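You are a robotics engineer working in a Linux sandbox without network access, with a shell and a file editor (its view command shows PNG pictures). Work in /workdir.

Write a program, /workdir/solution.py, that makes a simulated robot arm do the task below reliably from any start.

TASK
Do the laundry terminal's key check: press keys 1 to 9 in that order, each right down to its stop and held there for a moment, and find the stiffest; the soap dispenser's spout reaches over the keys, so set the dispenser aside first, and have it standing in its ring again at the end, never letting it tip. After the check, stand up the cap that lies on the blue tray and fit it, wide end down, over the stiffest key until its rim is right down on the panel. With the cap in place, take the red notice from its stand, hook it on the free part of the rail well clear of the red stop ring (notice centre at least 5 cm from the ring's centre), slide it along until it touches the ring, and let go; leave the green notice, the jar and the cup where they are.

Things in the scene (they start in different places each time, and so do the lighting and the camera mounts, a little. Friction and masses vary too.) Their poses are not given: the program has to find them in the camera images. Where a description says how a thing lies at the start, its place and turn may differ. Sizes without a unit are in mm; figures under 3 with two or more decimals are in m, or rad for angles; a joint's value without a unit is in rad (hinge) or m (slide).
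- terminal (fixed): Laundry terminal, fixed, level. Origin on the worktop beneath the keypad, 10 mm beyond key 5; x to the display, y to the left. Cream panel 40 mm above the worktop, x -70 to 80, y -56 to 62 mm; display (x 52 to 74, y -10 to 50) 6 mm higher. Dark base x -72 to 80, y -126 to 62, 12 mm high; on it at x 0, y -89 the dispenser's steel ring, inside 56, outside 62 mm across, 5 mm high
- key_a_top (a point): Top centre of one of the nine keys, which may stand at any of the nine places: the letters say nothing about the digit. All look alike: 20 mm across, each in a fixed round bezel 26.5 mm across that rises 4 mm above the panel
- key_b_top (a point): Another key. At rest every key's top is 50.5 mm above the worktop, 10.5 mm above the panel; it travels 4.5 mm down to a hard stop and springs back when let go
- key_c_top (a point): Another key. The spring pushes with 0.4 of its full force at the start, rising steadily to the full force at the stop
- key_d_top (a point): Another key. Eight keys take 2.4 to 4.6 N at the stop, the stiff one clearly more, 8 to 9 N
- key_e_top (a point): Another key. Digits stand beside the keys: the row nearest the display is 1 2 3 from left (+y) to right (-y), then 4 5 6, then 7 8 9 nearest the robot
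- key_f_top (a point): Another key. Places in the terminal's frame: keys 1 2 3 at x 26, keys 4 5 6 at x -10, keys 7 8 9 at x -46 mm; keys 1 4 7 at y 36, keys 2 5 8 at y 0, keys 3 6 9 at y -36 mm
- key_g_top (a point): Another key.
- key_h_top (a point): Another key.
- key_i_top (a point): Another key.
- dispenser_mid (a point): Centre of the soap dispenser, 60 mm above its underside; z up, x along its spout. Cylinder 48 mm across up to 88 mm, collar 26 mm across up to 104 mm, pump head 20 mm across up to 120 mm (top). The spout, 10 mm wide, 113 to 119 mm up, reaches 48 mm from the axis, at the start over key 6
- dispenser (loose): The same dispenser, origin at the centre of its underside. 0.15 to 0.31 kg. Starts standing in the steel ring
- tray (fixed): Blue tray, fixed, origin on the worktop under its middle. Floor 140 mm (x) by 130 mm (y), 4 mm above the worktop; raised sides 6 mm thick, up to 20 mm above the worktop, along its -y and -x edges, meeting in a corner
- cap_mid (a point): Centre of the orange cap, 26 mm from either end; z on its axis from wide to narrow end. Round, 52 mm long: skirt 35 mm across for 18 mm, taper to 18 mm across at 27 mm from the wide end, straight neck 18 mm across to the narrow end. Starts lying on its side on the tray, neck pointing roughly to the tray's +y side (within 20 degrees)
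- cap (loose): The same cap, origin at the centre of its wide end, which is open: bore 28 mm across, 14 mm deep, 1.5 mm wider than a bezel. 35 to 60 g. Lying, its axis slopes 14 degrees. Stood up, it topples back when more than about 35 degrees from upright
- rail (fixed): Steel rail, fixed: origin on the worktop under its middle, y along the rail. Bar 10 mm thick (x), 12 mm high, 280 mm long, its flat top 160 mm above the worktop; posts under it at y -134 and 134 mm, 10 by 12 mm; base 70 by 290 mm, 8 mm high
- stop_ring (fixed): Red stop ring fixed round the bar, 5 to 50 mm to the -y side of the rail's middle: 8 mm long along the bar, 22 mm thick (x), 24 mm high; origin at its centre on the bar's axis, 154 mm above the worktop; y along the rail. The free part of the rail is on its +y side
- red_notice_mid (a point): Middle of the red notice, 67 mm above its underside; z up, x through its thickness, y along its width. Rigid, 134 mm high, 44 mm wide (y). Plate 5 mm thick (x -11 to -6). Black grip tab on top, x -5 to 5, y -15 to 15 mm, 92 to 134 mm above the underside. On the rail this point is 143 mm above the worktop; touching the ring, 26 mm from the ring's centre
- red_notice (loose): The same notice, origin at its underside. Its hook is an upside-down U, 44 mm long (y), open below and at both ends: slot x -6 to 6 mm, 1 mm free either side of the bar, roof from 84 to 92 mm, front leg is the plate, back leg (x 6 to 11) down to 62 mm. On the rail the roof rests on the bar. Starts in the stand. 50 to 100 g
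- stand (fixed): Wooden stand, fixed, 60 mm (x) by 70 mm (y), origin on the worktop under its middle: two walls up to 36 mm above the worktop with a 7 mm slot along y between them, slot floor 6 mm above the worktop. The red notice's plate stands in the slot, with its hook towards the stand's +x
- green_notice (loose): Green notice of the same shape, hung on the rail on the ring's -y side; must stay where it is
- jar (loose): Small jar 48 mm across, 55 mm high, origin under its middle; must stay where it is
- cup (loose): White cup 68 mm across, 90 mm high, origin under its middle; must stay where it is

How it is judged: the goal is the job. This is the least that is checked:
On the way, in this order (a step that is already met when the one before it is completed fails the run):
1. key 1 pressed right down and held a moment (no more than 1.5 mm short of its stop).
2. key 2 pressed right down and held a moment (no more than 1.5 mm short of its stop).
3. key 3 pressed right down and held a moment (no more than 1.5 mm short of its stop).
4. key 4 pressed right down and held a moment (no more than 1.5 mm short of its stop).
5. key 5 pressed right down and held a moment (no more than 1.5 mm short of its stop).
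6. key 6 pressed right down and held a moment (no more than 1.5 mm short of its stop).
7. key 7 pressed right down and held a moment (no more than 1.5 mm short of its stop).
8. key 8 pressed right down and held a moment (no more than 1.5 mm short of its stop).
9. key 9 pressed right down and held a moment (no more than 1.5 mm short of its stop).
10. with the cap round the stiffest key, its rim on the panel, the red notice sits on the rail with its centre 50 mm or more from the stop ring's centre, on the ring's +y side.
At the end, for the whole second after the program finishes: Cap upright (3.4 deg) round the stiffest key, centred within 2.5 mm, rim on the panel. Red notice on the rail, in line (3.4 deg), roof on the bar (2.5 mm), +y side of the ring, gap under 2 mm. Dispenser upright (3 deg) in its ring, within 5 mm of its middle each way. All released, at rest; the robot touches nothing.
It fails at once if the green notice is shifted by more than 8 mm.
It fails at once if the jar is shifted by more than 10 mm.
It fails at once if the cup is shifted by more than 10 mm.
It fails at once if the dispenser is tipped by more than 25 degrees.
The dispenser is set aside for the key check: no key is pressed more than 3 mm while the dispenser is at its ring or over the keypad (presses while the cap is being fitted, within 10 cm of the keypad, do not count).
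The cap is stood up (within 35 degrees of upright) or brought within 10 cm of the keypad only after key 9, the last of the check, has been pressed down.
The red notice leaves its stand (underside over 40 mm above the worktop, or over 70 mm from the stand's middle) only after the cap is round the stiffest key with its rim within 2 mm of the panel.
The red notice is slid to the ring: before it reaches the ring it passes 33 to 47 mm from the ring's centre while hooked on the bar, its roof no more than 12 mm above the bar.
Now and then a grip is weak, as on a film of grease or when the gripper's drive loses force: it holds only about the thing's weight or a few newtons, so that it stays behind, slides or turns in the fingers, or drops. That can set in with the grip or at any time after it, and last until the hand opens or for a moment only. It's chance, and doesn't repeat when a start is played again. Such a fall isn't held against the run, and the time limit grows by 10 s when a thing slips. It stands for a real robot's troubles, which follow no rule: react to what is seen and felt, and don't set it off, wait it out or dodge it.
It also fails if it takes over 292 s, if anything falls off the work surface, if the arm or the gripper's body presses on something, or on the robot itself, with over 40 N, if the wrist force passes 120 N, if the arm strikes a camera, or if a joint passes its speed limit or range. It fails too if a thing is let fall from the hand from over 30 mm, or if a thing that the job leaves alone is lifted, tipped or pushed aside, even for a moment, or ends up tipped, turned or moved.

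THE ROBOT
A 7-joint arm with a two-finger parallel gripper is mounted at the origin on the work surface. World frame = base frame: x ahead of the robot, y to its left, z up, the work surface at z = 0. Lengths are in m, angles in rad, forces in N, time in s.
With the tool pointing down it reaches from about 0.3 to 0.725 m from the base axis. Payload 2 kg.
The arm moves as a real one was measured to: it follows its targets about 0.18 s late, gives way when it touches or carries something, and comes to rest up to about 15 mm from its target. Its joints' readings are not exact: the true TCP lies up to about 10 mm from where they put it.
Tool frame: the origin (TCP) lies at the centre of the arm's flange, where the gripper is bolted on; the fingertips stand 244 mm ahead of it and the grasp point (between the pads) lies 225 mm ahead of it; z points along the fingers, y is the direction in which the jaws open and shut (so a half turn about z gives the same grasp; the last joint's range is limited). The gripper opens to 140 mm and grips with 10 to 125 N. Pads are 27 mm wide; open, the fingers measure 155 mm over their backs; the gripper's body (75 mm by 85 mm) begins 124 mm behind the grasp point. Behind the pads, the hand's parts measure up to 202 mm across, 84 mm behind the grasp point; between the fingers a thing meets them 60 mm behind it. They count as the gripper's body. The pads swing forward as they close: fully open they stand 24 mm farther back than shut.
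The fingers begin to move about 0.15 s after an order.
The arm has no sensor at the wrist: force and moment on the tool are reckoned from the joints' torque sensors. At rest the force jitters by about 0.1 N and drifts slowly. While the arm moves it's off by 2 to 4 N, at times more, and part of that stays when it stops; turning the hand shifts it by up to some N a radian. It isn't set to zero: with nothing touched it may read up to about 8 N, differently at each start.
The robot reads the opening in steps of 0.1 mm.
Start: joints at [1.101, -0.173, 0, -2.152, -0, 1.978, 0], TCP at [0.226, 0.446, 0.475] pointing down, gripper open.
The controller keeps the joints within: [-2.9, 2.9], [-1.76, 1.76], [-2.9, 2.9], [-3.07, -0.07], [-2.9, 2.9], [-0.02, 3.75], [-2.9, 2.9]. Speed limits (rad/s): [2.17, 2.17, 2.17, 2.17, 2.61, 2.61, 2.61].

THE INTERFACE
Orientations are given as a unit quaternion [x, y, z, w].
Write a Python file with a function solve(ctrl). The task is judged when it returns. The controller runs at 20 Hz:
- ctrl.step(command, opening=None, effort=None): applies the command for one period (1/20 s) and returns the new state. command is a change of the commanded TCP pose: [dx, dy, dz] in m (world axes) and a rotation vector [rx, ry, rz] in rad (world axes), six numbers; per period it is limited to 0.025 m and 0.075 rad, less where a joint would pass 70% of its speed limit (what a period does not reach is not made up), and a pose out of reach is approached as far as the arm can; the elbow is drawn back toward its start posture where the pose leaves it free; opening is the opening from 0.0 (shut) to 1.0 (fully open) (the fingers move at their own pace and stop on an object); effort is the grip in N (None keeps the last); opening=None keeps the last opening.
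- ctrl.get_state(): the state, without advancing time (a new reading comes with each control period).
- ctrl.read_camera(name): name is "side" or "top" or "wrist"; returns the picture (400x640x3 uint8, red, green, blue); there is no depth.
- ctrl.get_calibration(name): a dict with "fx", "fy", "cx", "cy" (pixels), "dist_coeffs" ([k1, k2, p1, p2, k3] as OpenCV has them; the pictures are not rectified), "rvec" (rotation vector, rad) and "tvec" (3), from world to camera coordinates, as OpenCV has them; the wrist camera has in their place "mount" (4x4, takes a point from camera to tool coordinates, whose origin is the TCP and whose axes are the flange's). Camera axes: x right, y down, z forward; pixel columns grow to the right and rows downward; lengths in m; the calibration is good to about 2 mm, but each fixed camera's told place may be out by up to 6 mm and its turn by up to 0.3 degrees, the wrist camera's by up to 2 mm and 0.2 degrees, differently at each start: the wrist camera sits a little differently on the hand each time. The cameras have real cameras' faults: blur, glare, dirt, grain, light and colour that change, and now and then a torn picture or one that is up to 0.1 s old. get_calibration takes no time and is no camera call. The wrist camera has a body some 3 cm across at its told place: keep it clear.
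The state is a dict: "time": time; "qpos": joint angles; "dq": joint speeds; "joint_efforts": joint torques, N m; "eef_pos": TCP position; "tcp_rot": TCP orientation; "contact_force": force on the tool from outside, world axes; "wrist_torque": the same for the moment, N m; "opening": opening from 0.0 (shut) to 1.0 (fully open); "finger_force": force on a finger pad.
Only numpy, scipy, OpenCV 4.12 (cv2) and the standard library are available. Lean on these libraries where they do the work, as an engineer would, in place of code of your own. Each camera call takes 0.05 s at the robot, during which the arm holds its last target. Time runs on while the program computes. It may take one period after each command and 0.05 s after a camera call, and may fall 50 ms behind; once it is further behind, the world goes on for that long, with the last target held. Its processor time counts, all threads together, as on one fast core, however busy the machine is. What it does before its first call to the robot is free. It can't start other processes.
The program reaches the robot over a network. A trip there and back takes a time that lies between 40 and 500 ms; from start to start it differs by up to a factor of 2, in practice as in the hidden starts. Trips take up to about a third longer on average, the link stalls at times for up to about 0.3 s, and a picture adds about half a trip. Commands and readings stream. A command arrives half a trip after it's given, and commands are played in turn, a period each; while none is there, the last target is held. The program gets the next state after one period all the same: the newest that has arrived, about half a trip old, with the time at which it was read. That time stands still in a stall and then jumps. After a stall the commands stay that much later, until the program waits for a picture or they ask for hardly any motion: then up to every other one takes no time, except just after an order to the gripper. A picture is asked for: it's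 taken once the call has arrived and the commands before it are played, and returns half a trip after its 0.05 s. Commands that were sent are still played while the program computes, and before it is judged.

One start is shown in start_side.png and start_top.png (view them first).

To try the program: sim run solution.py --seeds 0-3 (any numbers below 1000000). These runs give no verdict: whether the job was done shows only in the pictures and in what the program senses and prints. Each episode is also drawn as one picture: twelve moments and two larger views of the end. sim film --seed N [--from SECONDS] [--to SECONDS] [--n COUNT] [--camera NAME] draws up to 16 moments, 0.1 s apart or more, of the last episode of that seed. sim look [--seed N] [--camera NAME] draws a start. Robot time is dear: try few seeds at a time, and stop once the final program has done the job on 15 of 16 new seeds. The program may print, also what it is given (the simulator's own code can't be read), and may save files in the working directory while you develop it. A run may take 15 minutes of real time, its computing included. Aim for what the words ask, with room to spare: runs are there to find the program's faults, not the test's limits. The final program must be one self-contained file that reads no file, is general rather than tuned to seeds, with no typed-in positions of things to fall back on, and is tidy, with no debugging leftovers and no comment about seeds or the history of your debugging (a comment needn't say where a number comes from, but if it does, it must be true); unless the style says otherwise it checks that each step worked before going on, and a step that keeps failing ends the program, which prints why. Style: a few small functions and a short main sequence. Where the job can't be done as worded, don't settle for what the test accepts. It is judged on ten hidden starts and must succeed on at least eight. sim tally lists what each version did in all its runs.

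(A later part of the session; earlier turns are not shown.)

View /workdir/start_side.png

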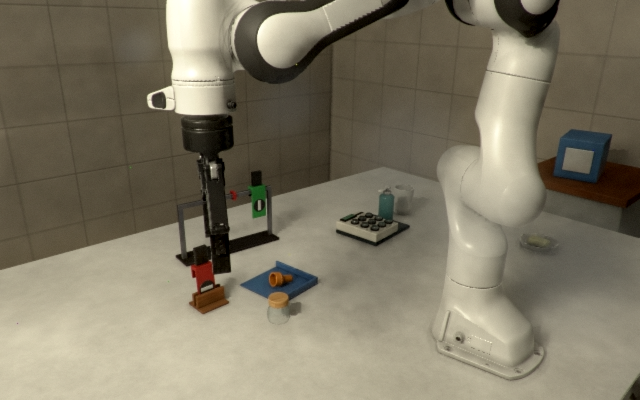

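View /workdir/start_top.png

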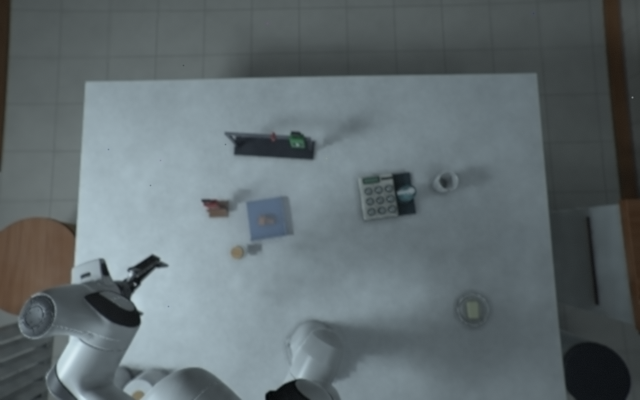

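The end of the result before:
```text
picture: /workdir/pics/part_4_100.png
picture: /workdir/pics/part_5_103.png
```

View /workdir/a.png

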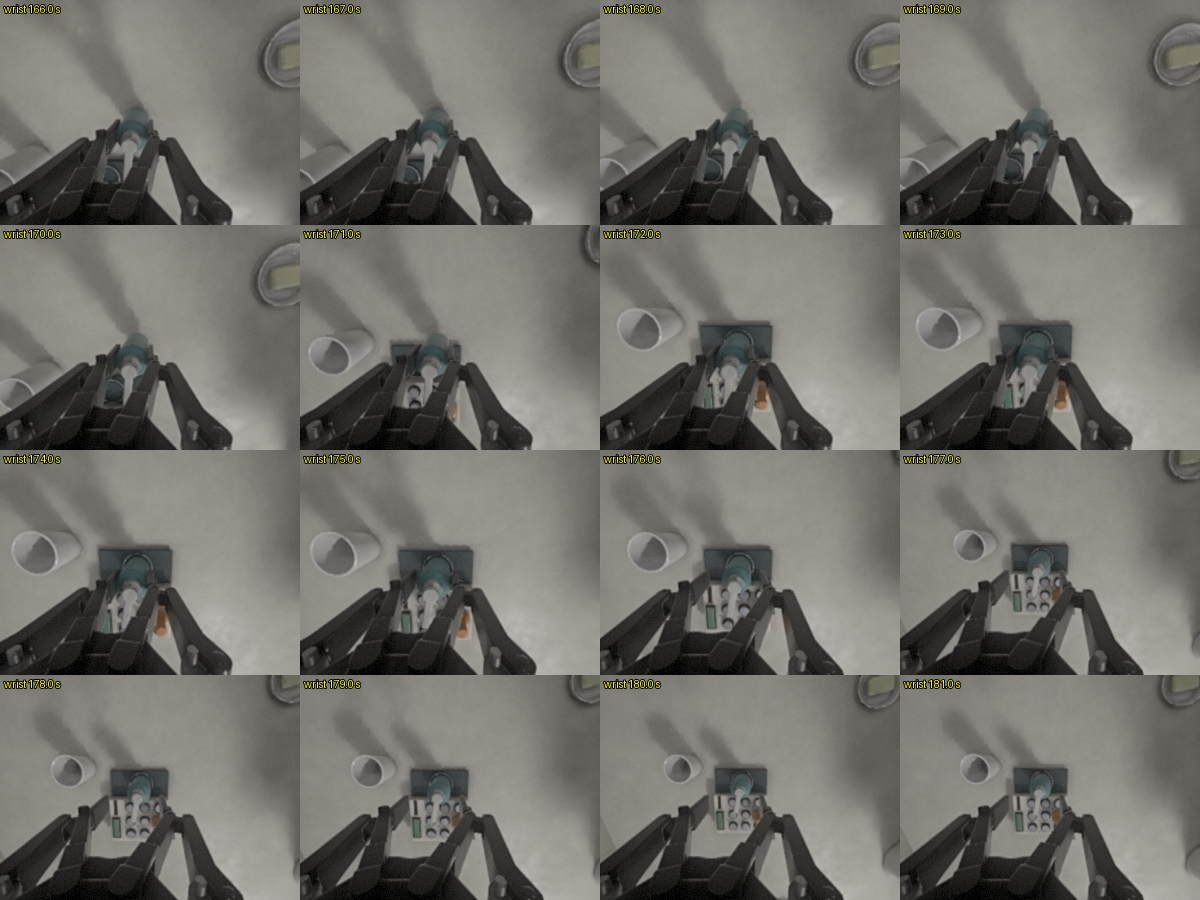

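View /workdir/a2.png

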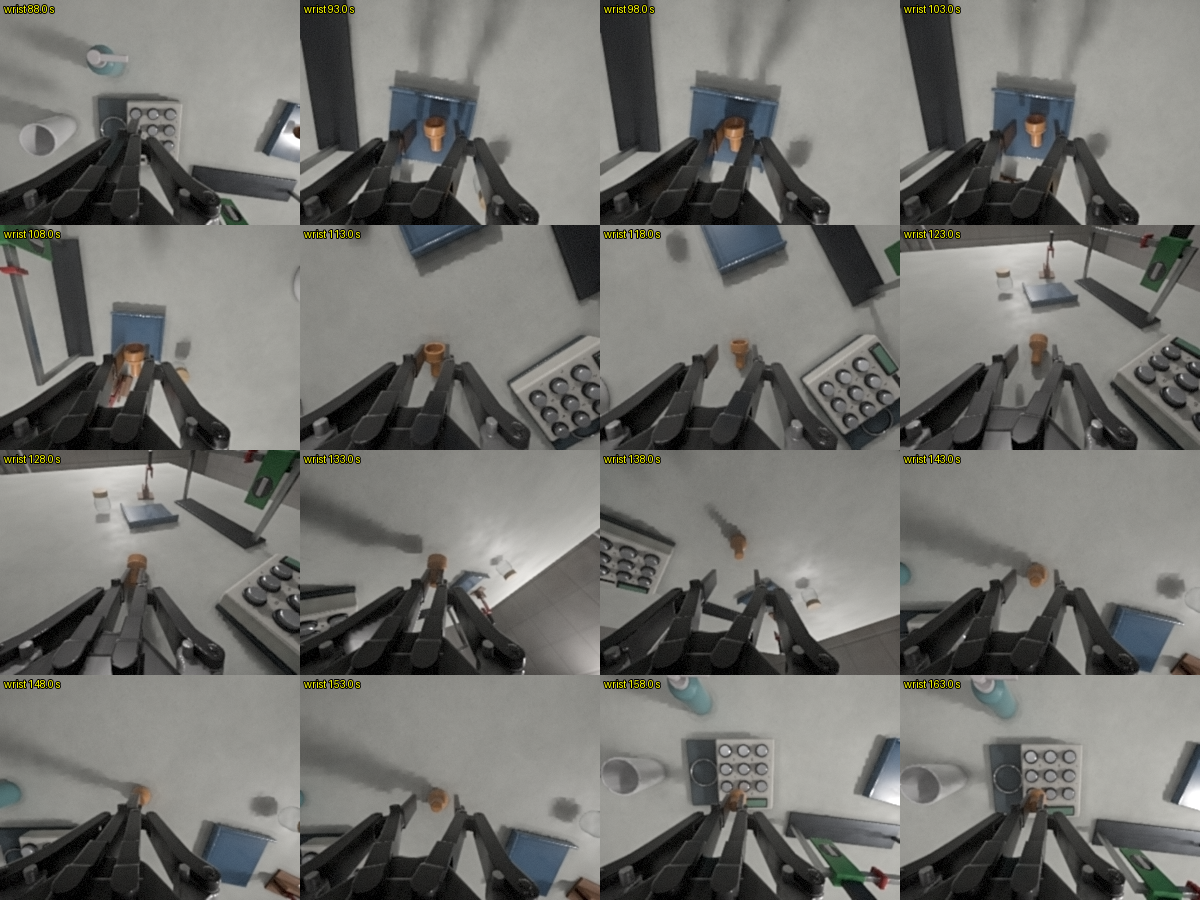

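```bash
cd /workdir; sim run solution.py --seeds 104-107 | tee r2.txt; python3 dev/ends.py r2.txt
```

View /workdir/m.png

```text
seed 104: ran (208.96 s, 4.36 s of it while the program computed)
  peaks (forces smoothed over 0.04 s; joint_speed as a share of its limit): {'wrist_N': 14.37, 'joint_speed': 0.65}
  printed:
    key forces above the softest's (N): [1.3 1.3 1.5 1.8 5.4 1.6 2.7 0.  1.4]
    key 5 is the stiffest
    cap_key: the grip on the cap does not hold
    done
seed 105: ran (210.07 s, 4.18 s of it while the program computed)
  peaks (forces smoothed over 0.04 s; joint_speed as a share of its limit): {'wrist_N': 14.26, 'joint_speed': 0.6}
  printed:
    key forces above the softest's (N): [0.4 0.5 0.  0.8 1.1 4.1 1.7 1.8 1.1]
    key 6 is the stiffest
    done
seed 106: ran (194.7 s, 5.33 s of it while the program computed)
  peaks (forces smoothed over 0.04 s; joint_speed as a share of its limit): {'wrist_N': 14.48, 'joint_speed': 0.68}
  printed:
    key forces above the softest's (N): [4.8 1.1 0.  0.2 1.6 1.3 0.8 0.3 0.5]
    key 1 is the stiffest
    cap_key: the grip on the cap does not hold
    survey_rail: the rail is not to be seen where expected
    survey_rail: the rail is not to be seen where expected
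    survey_rail: the rail is not to be seen where expected
    survey_rail: the rail is not to be seen where expected
    giving up: survey_rail failed 4 times
seed 107: ran (235.55 s, 4.01 s of it while the program computed)
  peaks (forces smoothed over 0.04 s; joint_speed as a share of its limit): {'wrist_N': 14.92, 'joint_speed': 0.68}
  printed:
    key forces above the softest's (N): [5.4 1.  0.  1.  1.  2.  0.8 0.9 0.8]
    key 1 is the stiffest
    cap_key: the grip on the cap does not hold
    hang_notice: the grip on the red notice does not hold
    done
seed 104 drawn, picture: /workdir/pics/film_30_104.png
seed 105 drawn, picture: /workdir/pics/film_30_105.png
seed 106 drawn, picture: /workdir/pics/film_30_106.png
seed 107 drawn, picture: /workdir/pics/film_30_107.png
4 run
```

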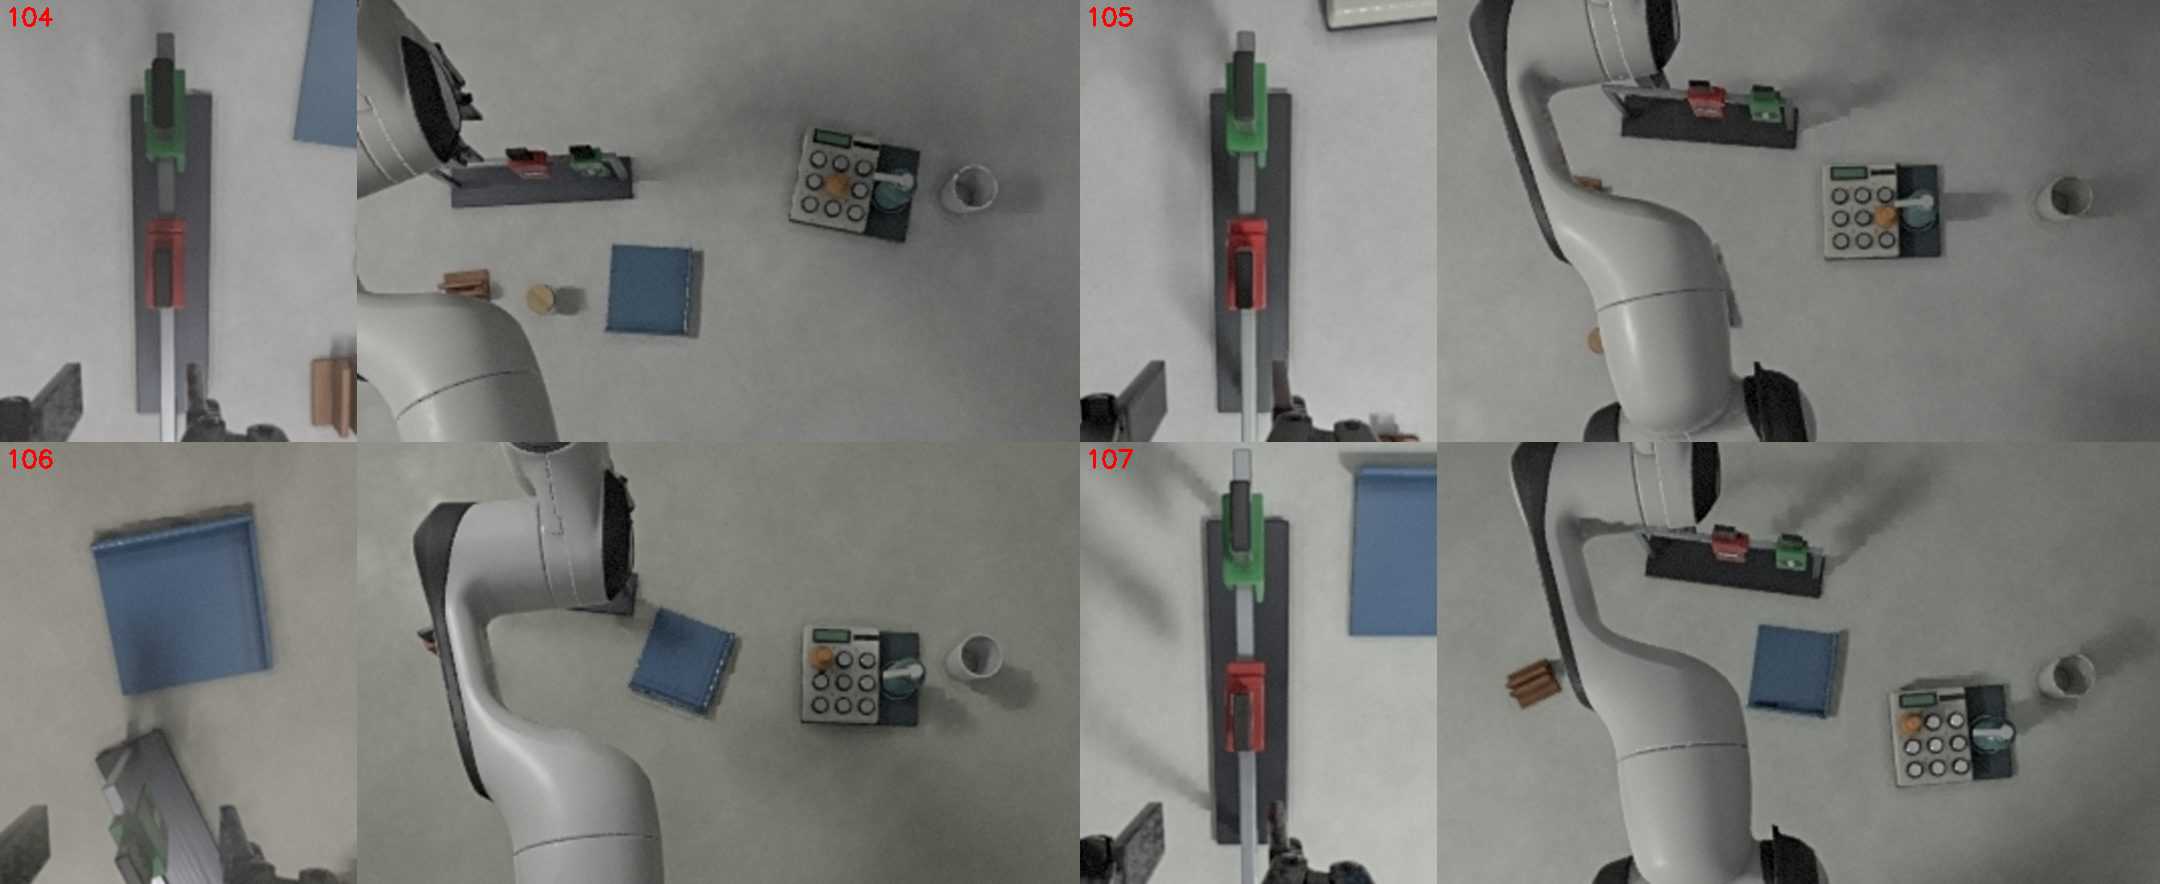

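```bash
cd /workdir; for s in $(seq 36 160); do f=$(sim look --seed $s --camera top | awk '{print $2}'); cp $f tops/$s.png; done; cat > dev/v6.py <<'E'
from lib import *
cal,log,ims=pickle.load(open('data/p1.pkl','rb'))
def one(i):
    im=cv2.imread('tops/%d.png'%i);t=time.process_time();v=View(im[...,::-1],cal['top']);s=Site(v,None);t=time.process_time()-t
    for m,p,c in ((TERMINAL,s.terminal,(0,255,255)),(TRAY,s.tray,(255,255,0)),(RAIL,s.rail,(0,255,0)),(STAND,s.stand,(0,0,255)),(CAP[2:],s.cap,(255,255,255))):
        cv2.polylines(im,[cv2.convexHull(np.int32(v.pixels(apply(p,m[0][0]))+.5))],True,c)
    im=im[110:270,170:450].copy();cv2.putText(im,str(i),(2,155),0,.4,(255,0,0));return im,t
from multiprocessing import Pool
cv2.setNumThreads(1)
with Pool(4) as P: r=P.map(one,range(36,161))
grid([x[0] for x in r[:63]],7);grid([x[0] for x in r[63:]],7,'m2.png');print(r[0][1])
E
OMP_NUM_THREADS=1 python3 dev/v6.py
```

View /workdir/m.png

View /workdir/m2.png

```text
2.796736312
```

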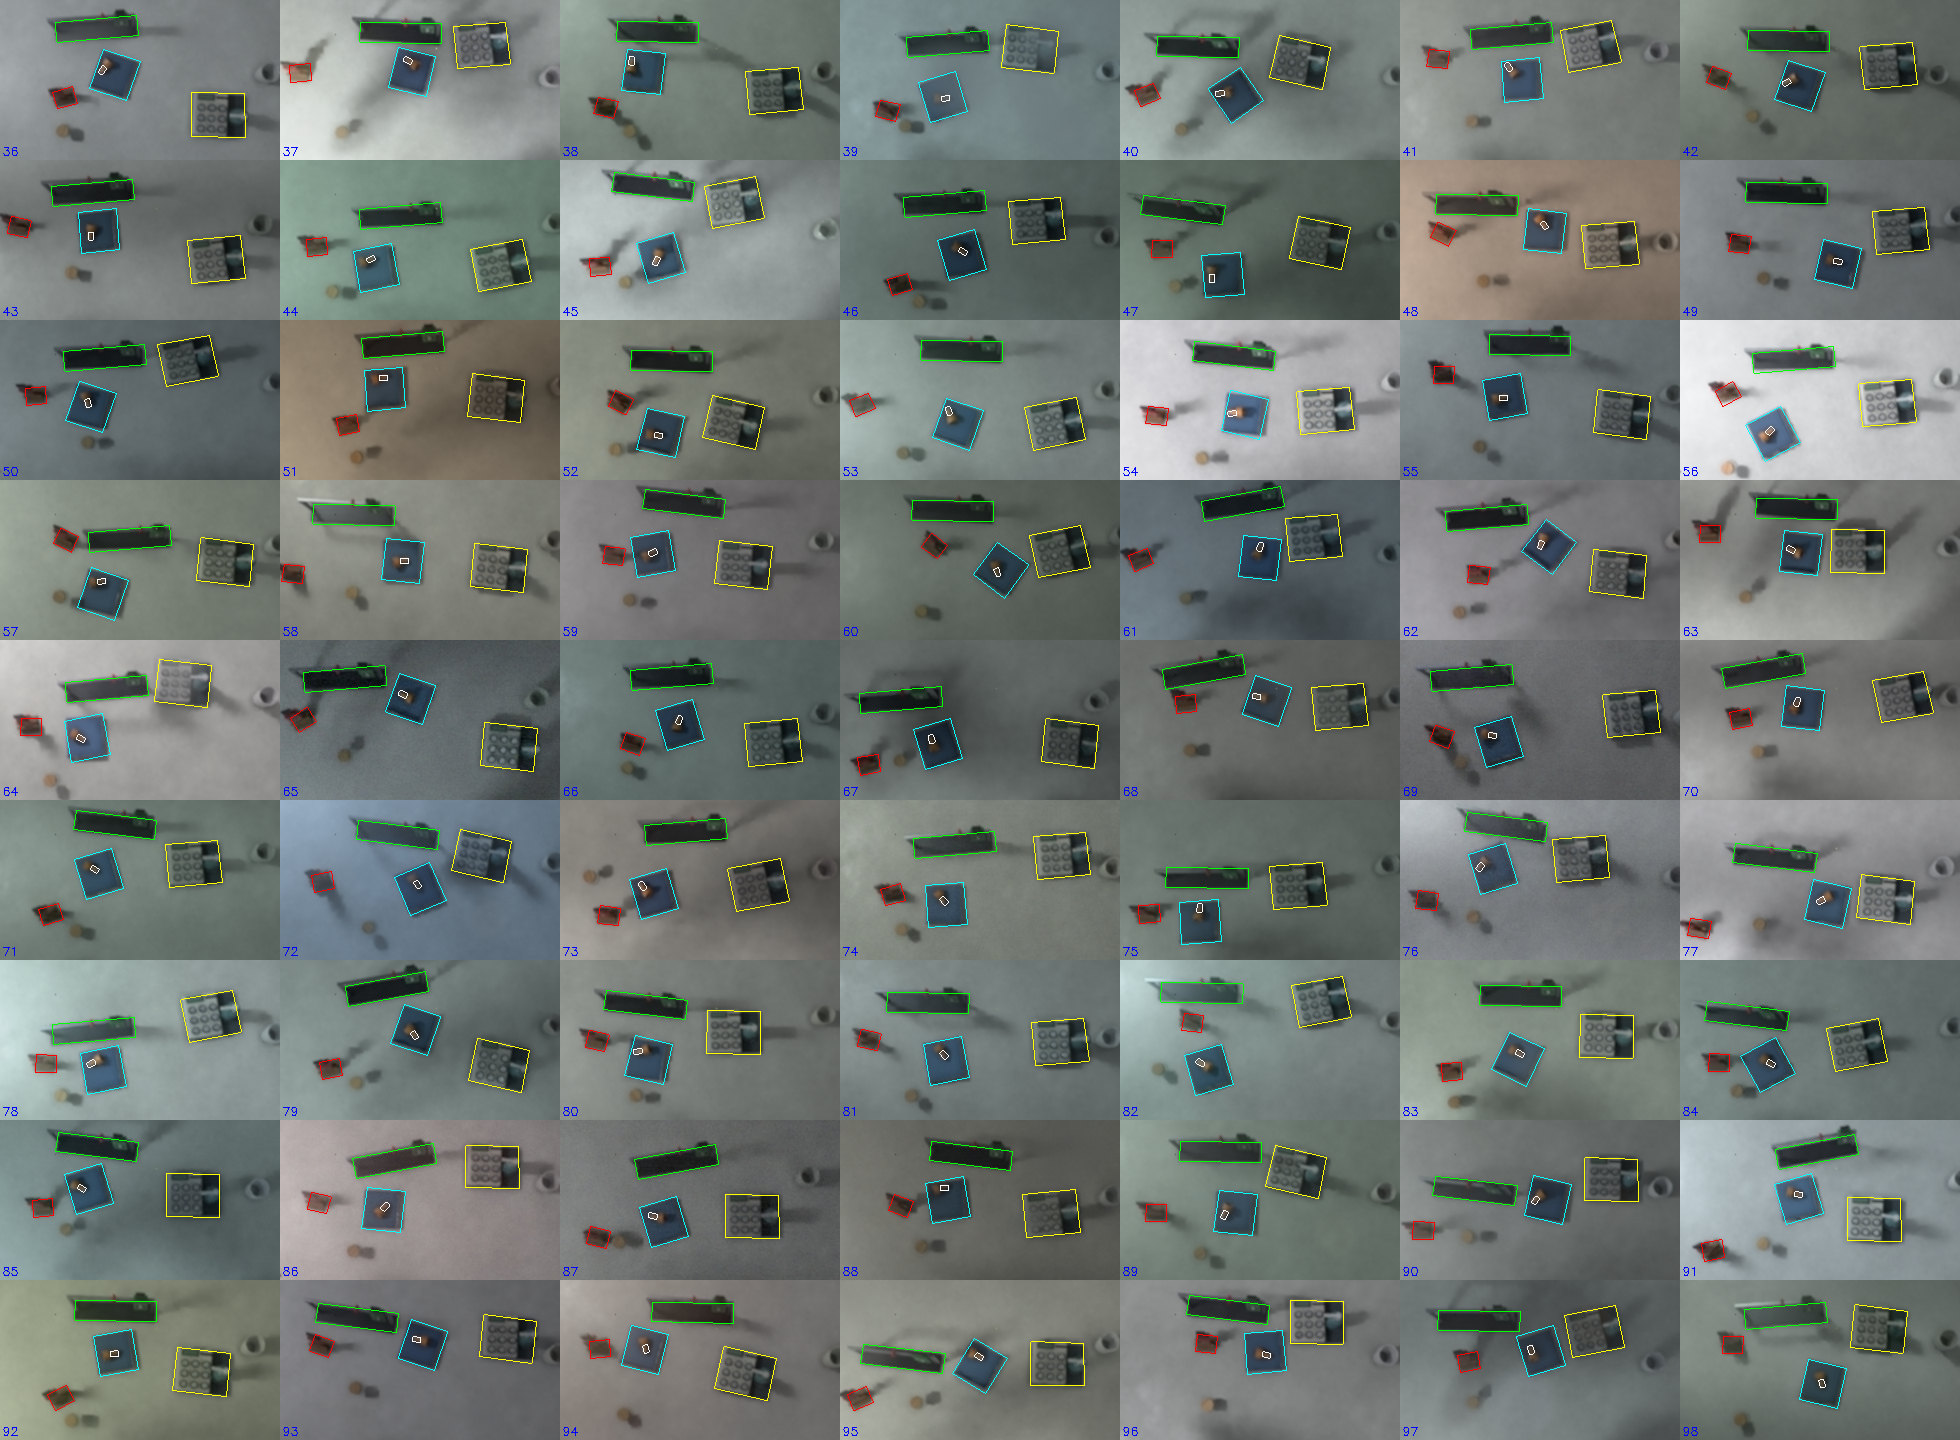

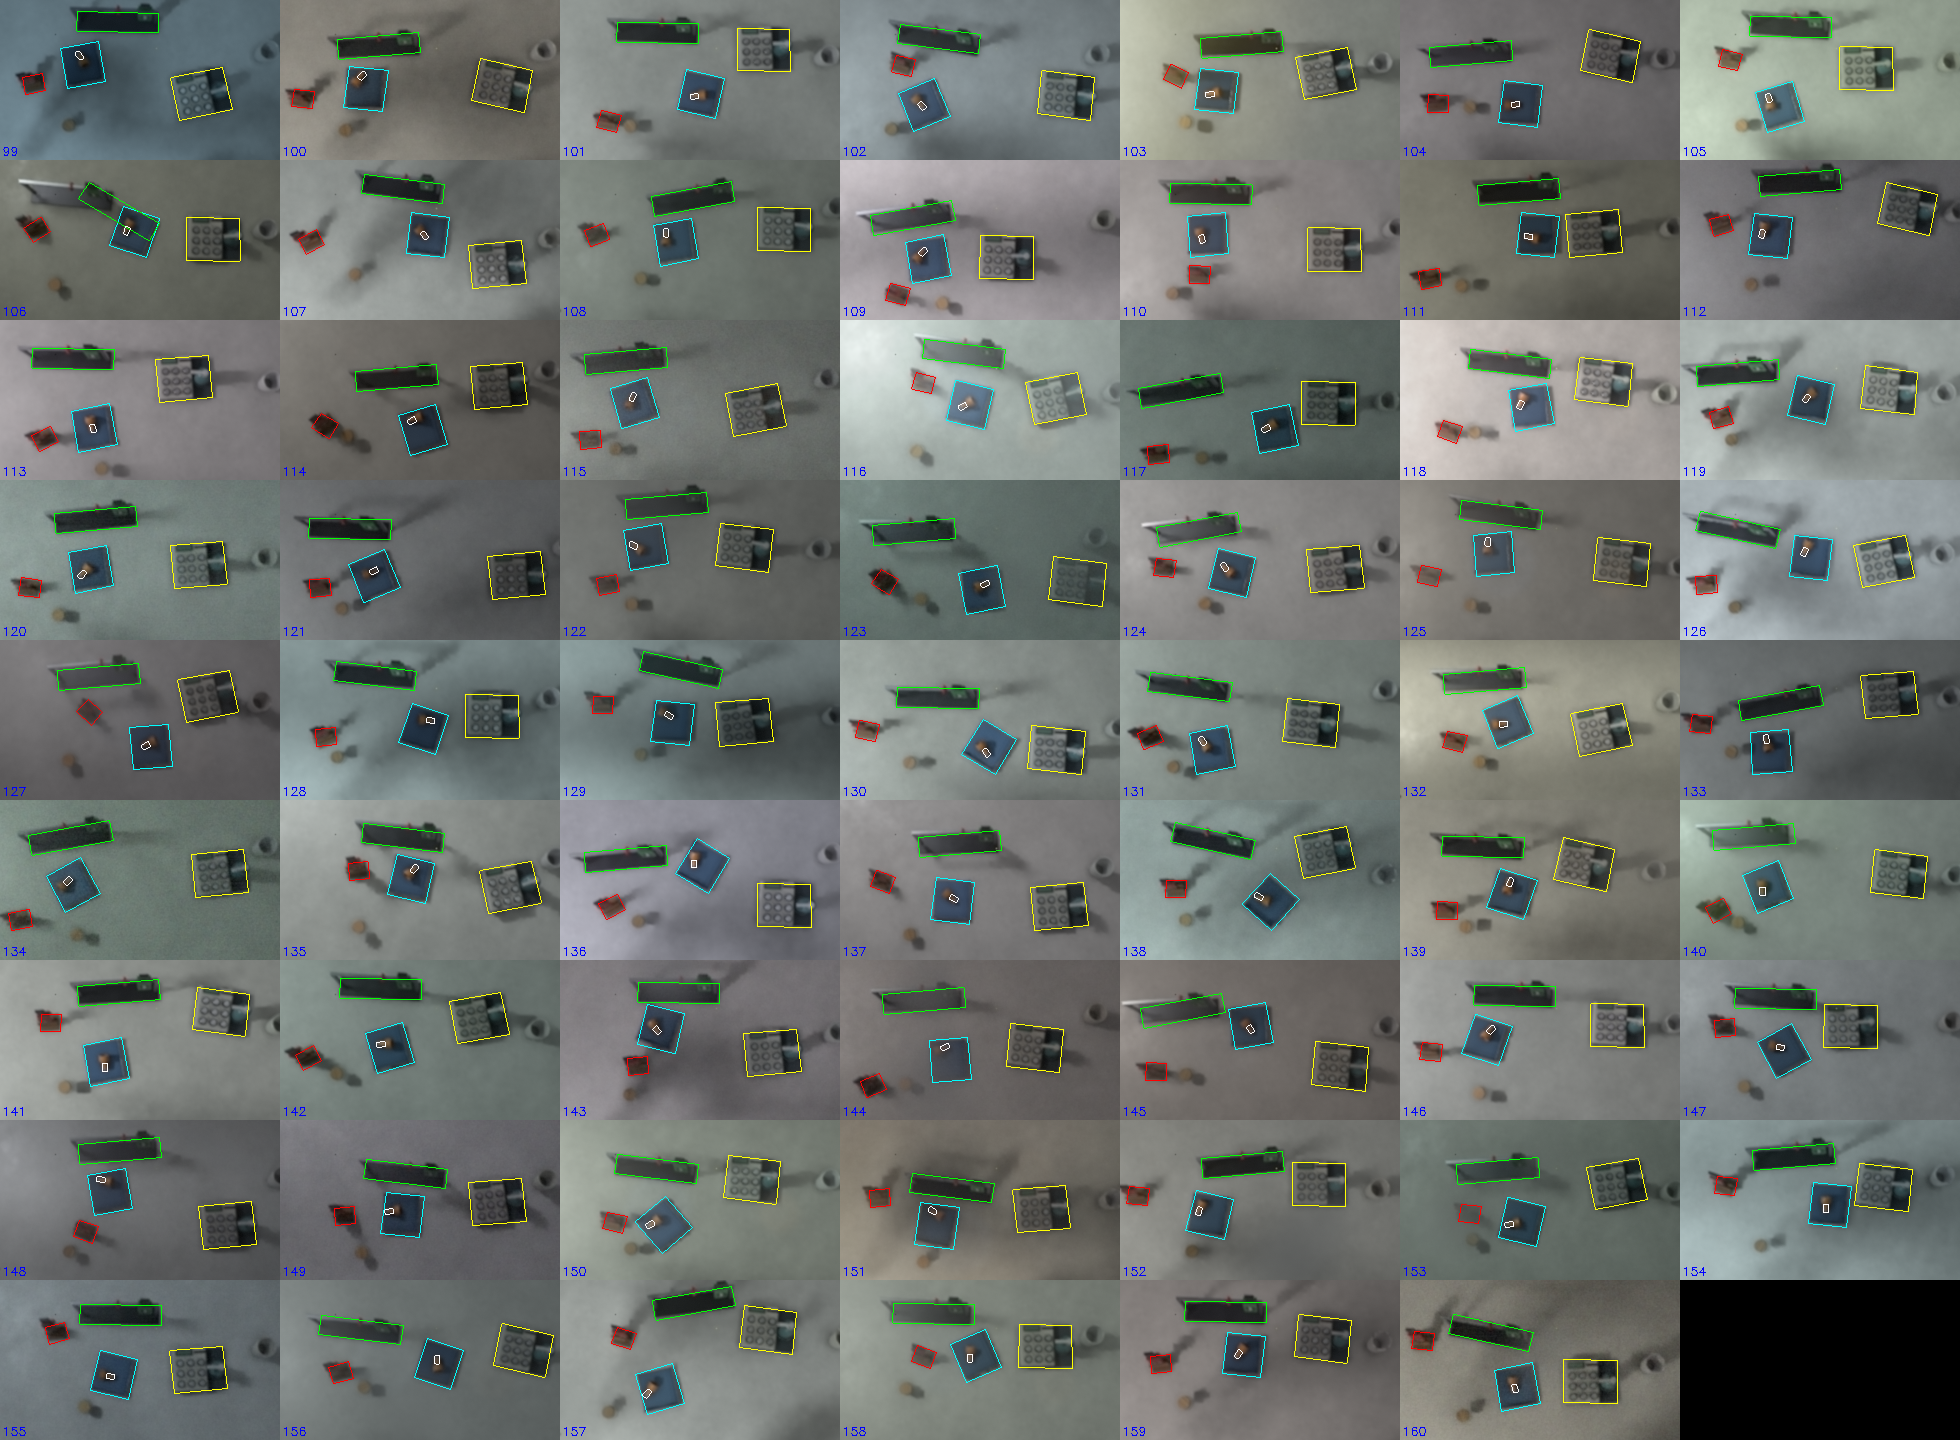

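```bash
cd /workdir && cat src/c_models.py src/d_vision.py src/e_site.py
```

```bash
cd /workdir && cat src/j_notice.py src/k_main.py src/f_common.py; cat dev/v6.py
```

```bash
cd /workdir && cat src/a_base.py src/b_arm.py src/g_disp.py src/h_keys.py
```

```bash
cd /workdir && cat src/i_cap.py; sim tally | tail -30
```

```text
# ---------------------------------------------------------------- shapes
# A model is a list of convex parts (corner points, rough colour), the lowest first.

WORKTOP, CREAM, DARK, STEEL = (150, 150, 150), (160, 158, 148), (50, 52, 55), (105, 107, 110)
RED, BLUE, TEAL = (140, 55, 55), (60, 90, 125), (60, 100, 108)
ORANGE, WOOD, WHITE = (165, 105, 50), (105, 75, 52), (165, 165, 160)


def prism(outline, z, colour):
    """Sides and top of an upright solid; sizes in mm."""
    bottom, top = (np.c_[outline, np.full(len(outline), height)] * MM for height in z)
    return [(np.vstack([bottom, top]), 0.85 * np.array(colour)), (top, np.array(colour))]


def box(x, y, z, colour):
    return prism([(a, b) for a in x for b in y], z, colour)


def circle(across, centre=(0, 0)):
    angles = np.linspace(0, 2 * np.pi, 32, endpoint=False)
    return across / 2 * np.c_[np.cos(angles), np.sin(angles)] + centre


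def cone(across, z, colour):
    ends = [np.c_[circle(size), np.full(32, height)] for size, height in zip(across, z)]
    return [(np.vstack(ends) * MM, np.array(colour))]


def posed(model, pose):
    return [(apply(pose, points), colour) for points, colour in model]


def fingertip_reach(width):
    """How far the fingertips stand ahead of the grasp point; they swing back as they open."""
    return FINGERTIP - 24 * MM * (width / FULL_OPENING) ** 2.3


def hand_model(width):
    """The pads and their links, which hide a part of the wrist camera's picture."""
    tip, gap = fingertip_reach(width) / MM, width / 2 / MM
    pad = [(gap + y, tip + z) for y in (0, 9) for z in (-66, 1)]
    link = [(gap + 8, tip - 46), (gap + 30, tip - 46), (gap + 2, tip - 66), (68 + gap / 2, -100), (8, -140)]
    return [(np.array([(x, side * y, z) for x in (-15, 15) for y, z in outline]) * MM, DARK)
            for side in (-1, 1) for outline in (pad, link)]


KEYS = [(x, y) for x in (26, -10, -46) for y in (36, 0, -36)]
PANEL_TOP, KEY_TOP, KEY_TRAVEL = 40 * MM, 50.5 * MM, 4.5 * MM
TERMINAL = (box((-72, 80), (-126, 62), (0, 12), DARK) + box((-70, 80), (-56, 62), (12, 40), CREAM)
            + box((52, 74), (-10, 50), (40, 46), (75, 95, 80)))
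for key in KEYS:
    TERMINAL += cone((26.5, 26.5), (40, 44), DARK) + cone((20, 20), (44, 50.5), DARK)
    TERMINAL += cone((20, 20), (50.5, 50.5), (125, 130, 130))
    TERMINAL[-3:] = posed(TERMINAL[-3:], shift(np.r_[key, 0] * MM))
DISPENSER = (cone((48, 48), (0, 88), (70, 92, 98)) + cone((48, 48), (88, 88), TEAL) + cone((26, 26), (103, 104), WHITE)
             + box((0, 48), (-5, 5), (113, 119), WHITE) + prism(circle(20), (104, 120), WHITE))
SOAP_RING = np.array([0, -89])
DISPENSER_IN_RING = level(np.r_[SOAP_RING, 12] * MM, np.pi / 2)
TRAY = box((-73, 73), (-68, 68), (0, 4), BLUE)
CAP = (cone((35, 35), (-26, -8), ORANGE) + cone((35, 18), (-8, 1), ORANGE)
       + cone((18, 18), (1, 26), ORANGE))     # origin at its middle
CAP_FROM_ABOVE = CAP[1:]    # seen nearly edge-on, the skirt shows no colour
RAIL_BASE = box((-35, 35), (-145, 145), (0, 8), DARK)
RAIL = (RAIL_BASE + box((-5, 5), (-140, -128), (8, 148), STEEL)
        + box((-5, 5), (128, 140), (8, 148), STEEL) + box((-5, 5), (-140, 140), (148, 160), STEEL))
STOP_RING = box((-11, 11), (-4, 4), (142, 166), RED)
NOTICE = (box((6, 11), (-22, 22), (62, 84), RED)[:1] + box((-11, -6), (-22, 22), (30, 84), RED)[:1]
          + box((-11, 11), (-22, 22), (84, 92), RED) + box((-5, 5), (-15, 15), (92, 134), DARK))
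STAND = box((-30, 30), (-35, 35), (0, 6), WOOD) + box((-9.5, 9.5), (-35, 35), (6, 36), WOOD)
NOTICE_IN_STAND = shift(np.array([8.5, 0, 6]) * MM)
LEANING = turn(np.radians(2.5) * Y)     # the hook's weight tips the notice in the stand's slot
STAND_WITH_NOTICE = STAND + posed(NOTICE, NOTICE_IN_STAND @ LEANING)


# ---------------------------------------------------------------- vision

HIDDEN = 255
# Twist components that a fit may change: x and y; also yaw; also height.
FLAT, LEVEL, WITH_HEIGHT = (0, 1), (0, 1, 5), (0, 1, 2, 5)


def all_colours(rgb):
    """Brightness and two strengthened colour differences."""
    return np.float32(rgb) @ np.float32([[1, 3, 2], [1, -3, 2], [1, 0, -4]]) / 3


def orangeness(rgb):
    red, _, blue = np.split(np.float32(rgb), 3, axis=-1)
    return 500 * np.maximum(red - blue, 0) / (red + blue + 200)


def tealness(rgb):
    return np.float32(rgb) @ np.float32([[-3], [4], [-1]])


def redness(rgb):
    return np.maximum(np.float32(rgb) @ np.float32([[2], [-3], [1]]), 0)


class View:
    """A picture, with where it was taken from."""

    def __init__(self, picture, calibration, hand=None, width=0):
        self.lens = np.array([[calibration["fx"], 0, calibration["cx"]],
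                              [0, calibration["fy"], calibration["cy"]], [0, 0, 1]])
        self.distortion = np.asarray(calibration["dist_coeffs"], float)
        if "mount" in calibration:
            self.camera = hand @ FLANGE @ calibration["mount"]
            self.cover = posed(hand_model(width), hand)
        else:
            self.camera = np.linalg.inv(shift(calibration["tvec"]) @ turn(calibration["rvec"]))
            self.cover = []
        self.to_camera = np.linalg.inv(self.camera)
        middle = np.float32(picture[20:280:4, 100:540:4]).reshape(-1, 3) + 1
        middle = middle[middle.sum(1) >= np.median(middle.sum(1))]
        cast = np.median(middle / middle.mean(1, keepdims=True), axis=0)
        self.picture = np.float32(picture) * np.float32(WORKTOP / cast / np.median(middle))

    def covered_by(self, parts):
        """The same view, with other parts taken to hide what is behind them."""
        view = copy(self)
        view.cover = parts
        return view

    def pixels(self, points):
        local = apply(self.to_camera, points)
        flat = np.clip(local[..., :2] / np.maximum(local[..., 2:], .02), -1.6, 1.6)
        square = np.sum(flat ** 2, axis=-1, keepdims=True)
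        flat = flat * (1 + self.distortion[0] * square + self.distortion[1] * square ** 2)
        return flat @ self.lens[:2, :2] + self.lens[:2, 2]

    def on_plane(self, pixels, z):
        flat = cv2.undistortPoints(np.array(pixels, float).reshape(-1, 1, 2), self.lens, self.distortion)
        rays = np.c_[flat[:, 0], np.ones(len(flat))] @ self.camera[:3, :3].T
        return place(self.camera) + rays * (z - self.camera[2, 3]) / rays[:, 2:]

    def part_map(self, parts):
        """For each pixel the number of the part seen there, from 1; 0 for none."""
        labels = np.zeros(self.picture.shape[:2], np.uint8)
        for number, (points, _) in enumerate(parts + self.cover, 1):
            outline = cv2.convexHull(np.int32(self.pixels(points) * 16))
            cv2.fillConvexPoly(labels, outline, number if number <= len(parts) else HIDDEN, shift=4)
        return labels

    def sketch(self, parts, margin=5):
        """The parts drawn on the bare worktop, and the pixel at the drawing's corner."""
        outlines = [self.pixels(points) for points, _ in parts]
        corner = np.floor(np.vstack(outlines).min(0)).astype(int) - margin
        size = np.ceil(np.vstack(outlines).max(0)).astype(int) + margin - corner
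        drawing = np.full((*size[::-1] * 2, 3), WORKTOP[0], np.uint8)
        for outline, (_, colour) in zip(outlines, parts):
            outline = cv2.convexHull(np.int32((outline - corner) * 32 + 8))
            cv2.fillConvexPoly(drawing, outline, np.float64(colour).tolist(), shift=4)
        return cv2.GaussianBlur(cv2.resize(drawing, size, interpolation=cv2.INTER_AREA), (0, 0), 1), corner

    def search(self, model, guesses, reach, tint=all_colours, count=1):
        """Slide the model, in each guessed pose, over the picture: (likeness, pose), best first."""
        seen, found = tint(self.picture), []
        seen[self.part_map([]) == HIDDEN] = tint(WORKTOP)
        for guess in guesses:
            parts = posed(model, guess)
            middle = np.mean([points.mean(0) for points, _ in parts], axis=0)
            drawing, corner = self.sketch(parts)
            slack = np.int32(np.ones(2) * reach * self.lens[0, 0] / apply(self.to_camera, middle)[2]) + 1
            window = cv2.warpAffine(seen, np.c_[np.eye(2), slack - corner], drawing.shape[1::-1] + 2 * slack,
                                    flags=cv2.INTER_NEAREST, borderValue=tint(WORKTOP).tolist())
            window[::4, ::4] += 12      # keeps featureless patches from matching
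            likeness = cv2.matchTemplate(window, tint(drawing), cv2.TM_CCOEFF_NORMED)
            for _ in range(count):
                _, best, _, at = cv2.minMaxLoc(likeness)
                cv2.circle(likeness, at, max(drawing.shape) // 2, -1, -1)
                spot = self.on_plane(self.pixels(middle) + at - slack, middle[2])[0]
                found.append((best, shift(spot - middle) @ guess))
        return sorted(found, key=lambda match: -match[0])

    def model_edges(self, parts, tint, facing=None):
        """Visible points on the parts' outlines, their outward normals, and the colour step there."""
        points, normals, owners = [], [], []
        for number, (corners, _) in enumerate(parts, 1):
            flat = self.pixels(corners)
            first = cv2.convexHull(np.float32(flat), returnPoints=False)[:, 0]
            second = np.roll(first, -1)
            sides = flat[second] - flat[first]
            lengths = np.linalg.norm(sides, axis=1) + 1e-9
            along = np.arange(0, lengths.sum() - 1e-6, 2.5)
            side = np.searchsorted(np.cumsum(lengths), along)
            rest = ((np.cumsum(lengths)[side] - along) / lengths[side])[:, None]
            points.append(corners[first[side]] * rest + corners[second[side]] * (1 - rest))
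            normals.append((sides[:, ::-1] * [1, -1] / lengths[:, None])[side])
            owners.append(np.full(len(side), number))
        points, normals, owners = map(np.concatenate, (points, normals, owners))
        beside = np.float32(self.pixels(points)[:, None] + normals[:, None] * [[-1.2], [2]])
        labels = self.part_map(parts)
        inside, outside = cv2.remap(labels, beside, None, cv2.INTER_NEAREST, borderValue=HIDDEN).T
        colours = tint([WORKTOP] + [colour for _, colour in parts] + [DARK] * HIDDEN)
        steps = colours[outside] - colours[inside]
        keep = (inside == owners) & (outside < owners) & (np.linalg.norm(steps, axis=1) > 25)
        if facing is not None:
            keep &= np.max(normals @ np.transpose(facing), axis=1) > .88
        return points[keep], normals[keep], steps[keep] / np.linalg.norm(steps[keep], axis=1, keepdims=True)

    def edge_offsets(self, points, normals, steps, tint, reach):
        """How far along each normal the expected colour step is really seen, and how clearly."""
        offsets = np.arange(-reach - 1.5, reach + 1.6, .5)
        across = np.float32(self.pixels(points)[:, None] + normals[:, None] * offsets[:, None])
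        profile = np.einsum("ijk,ik->ij", tint(cv2.remap(self.picture, across, None, cv2.INTER_CUBIC)), steps)
        slope, offsets = profile[:, 4:] - profile[:, :-4], offsets[2:-2]
        peak = np.argmax(slope * np.exp(-.5 * (offsets / reach) ** 2), axis=1)
        height = slope[np.arange(len(peak)), peak]
        crest = np.maximum(slope - .6 * height[:, None], 1e-6) * (abs(offsets - offsets[peak, None]) < 2)
        return crest @ offsets / crest.sum(1), np.clip((height - 3) / 15, 0, 1)

    def fit(self, model, pose, free=LEVEL, tint=all_colours, facing=None):
        """Pull the model's outlines onto the picture's edges, changing the `free` twist components.

        `facing` picks only the outlines that face these directions in the picture.
        Returns the pose and the share of the outlines that lies on an edge."""
        free, share = list(free), 0
        scale = np.repeat([MM, .02], 3)
        for reach in (6, 4, 3, 2, 2):
            points, normals, steps = self.model_edges(posed(model, pose), tint, facing)
            if len(points) < 8:
                return pose, 0
            offsets, clarity = self.edge_offsets(points, normals, steps, tint, reach)
            local, flat = apply(np.linalg.inv(pose), points), self.pixels(points)
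            slopes = np.transpose([np.sum((self.pixels(apply(nudged(pose, unit), local)) - flat) * normals, 1)
                                   for unit in np.diag(scale)[free]])
            step = np.zeros(6)
            for _ in range(6):
                misses = offsets - slopes @ step[free]
                weighted = slopes.T * clarity / (1 + (3 * misses / reach) ** 2)
                step[free] = np.linalg.solve(weighted @ slopes + .05 * np.eye(len(free)), weighted @ offsets)
            pose, share = nudged(pose, step * scale), np.mean((abs(misses) < 1.2) & (clarity > .2))
        return pose, share


# ---------------------------------------------------------------- the work site

CAP_SLOPE = np.radians(14)
# Balls that enclose the hand, its camera and the wrist: centre in the hand's frame, radius.
HAND_BALLS = np.array([(0, 0, -25, 45), (0, 35, -45, 25), (0, -35, -45, 25), (0, 52, -95, 28), (0, -52, -95, 28),
                       (0, 0, -160, 55), (-73, -24, -205, 25), (0, 0, -270, 65), (0, 0, -350, 110)]) * MM


def angles(first, last, step):
    return np.radians(np.arange(first, last + 1, step))


def yawed(pose, limit, step):
    return [nudged(pose, np.r_[0, 0, 0, angle * Z]) for angle in sorted(angles(-limit, limit, step), key=abs)]


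def standing_cap(ground):
    return shift(ground + 26 * MM * Z)


def lying_caps(ground):
    return [level(ground + 15 * MM * Z, heading) @ turn((np.pi / 2 + CAP_SLOPE) * Y) for heading in angles(0, 340, 20)]


def block(pose, x, y, z):
    """Points filling a box; sizes in mm."""
    axes = [np.linspace(low, high, (high - low) // 12 + 2) * MM for low, high in (x, y, z)]
    return apply(pose, np.stack(np.meshgrid(*axes), -1).reshape(-1, 3))


def find_clutter(top):
    """Places on the worktop where the top picture shows the edge of something."""
    ground = np.stack(np.meshgrid(np.arange(-.1, .85, .008), np.arange(-.7, .7, .008), 0), -1)[:, :, 0]
    colours = all_colours(np.log(top.picture + 10))
    contrast = np.linalg.norm(cv2.GaussianBlur(colours, (0, 0), 1.5) - cv2.GaussianBlur(colours, (0, 0), 4), axis=2)
    return ground[cv2.remap(contrast, np.float32(top.pixels(ground)), None, cv2.INTER_LINEAR) > .05]


def find_anywhere(top, low_parts, model):
    """Likely poses of a thing in the top picture, best first. Low parts look alike wherever they are."""
    middle, yaws, spots = top.on_plane(top.lens[:2, 2], 0)[0], angles(-42, 42, 6), []
    for _, pose in top.search(low_parts, [level(middle, yaw) for yaw in yaws[1::3]], np.array([.6, .28]), count=3):
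        if all(np.linalg.norm(place(pose) - spot) > .04 for spot in spots):
            spots.append(place(pose))
    matches = [top.search(model, [level(spot, yaw) for yaw in yaws], .03)[0] for spot in spots[:4]]
    return [pose for _, pose in sorted(matches, key=lambda match: -match[0])]


class Site:
    """Where things are: first from the top camera, later bettered with the wrist camera."""

    def __init__(self, top, home):
        self.first_view, self.home = top, home
        self.terminal = find_anywhere(top, TERMINAL, TERMINAL + posed(DISPENSER, DISPENSER_IN_RING))[0]
        self.dispenser = self.terminal @ DISPENSER_IN_RING
        self.tray = find_anywhere(top, TRAY, TRAY)[0]
        self.cap = top.search(CAP, lying_caps(place(self.tray)), .06, orangeness)[0][1]
        self.rail = find_anywhere(top, RAIL_BASE, RAIL)[0]
        self.stand = min(find_anywhere(top, STAND, STAND_WITH_NOTICE),
                         key=lambda pose: np.linalg.norm(place(pose) - place(self.tray)) < .08)
        self.stop_ring = self.notice = self.key_stops = None
        low = np.vstack([block(self.tray, (-76, 70), (-71, 65), (0, 0)),
                         block(self.terminal, (-72, 80), (-126, 62), (0, 40)),
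                         block(self.rail, (-35, 35), (-145, 145), (0, 8)),
                         block(self.stand, (-30, 30), (-35, 35), (0, 36))])
        clutter = find_clutter(top)
        unknown = clutter[cKDTree(low).query(clutter)[0] > .035]
        self.tall = np.vstack([block(self.rail, (-5, 5), (-140, 140), (0, 160)),
                               block(self.rail, (-11, 11), (-128, -10), (76, 210)),
                               block(self.stand, (-3, 20), (-25, 25), (0, 140))])
        self.low = np.vstack([low] + [unknown + height * Z for height in (0, .03, .06, .09)])

    def ground(self, point):
        """The surface beneath a point, at the height that the arm's own readings give it."""
        surfaces = [(self.tray, (-70, 70), (-65, 65), 4), (self.rail, (-35, 35), (-145, 145), 8),
                    (self.terminal, (-72, 80), (-126, 62), 12), (self.terminal, (-70, 80), (-56, 62), 40),
                    (self.terminal, (-60, 40), (-50, 50), 46)]
        heights = []
        for pose, (x0, x1), (y0, y1), height in surfaces:
            x, y, _ = apply(np.linalg.inv(pose), point) / MM
            heights.append(height * MM * (x0 < x < x1 and y0 < y < y1))
        return np.r_[point[:2], self.terminal[2, 3] + max(heights)]

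    def clearances(self, hand_poses, low=True, dispenser=True):
        """For each pose of the hand, its distance from the nearest obstacle."""
        points = [self.tall] + low * [self.low] + dispenser * [block(self.dispenser, (-20, 45), (-20, 20), (0, 120))]
        centres = [apply(pose, HAND_BALLS[:, :3]) for pose in hand_poses]
        return np.min(cKDTree(np.vstack(points)).query(centres)[0] - HAND_BALLS[:, 3], axis=1)
```

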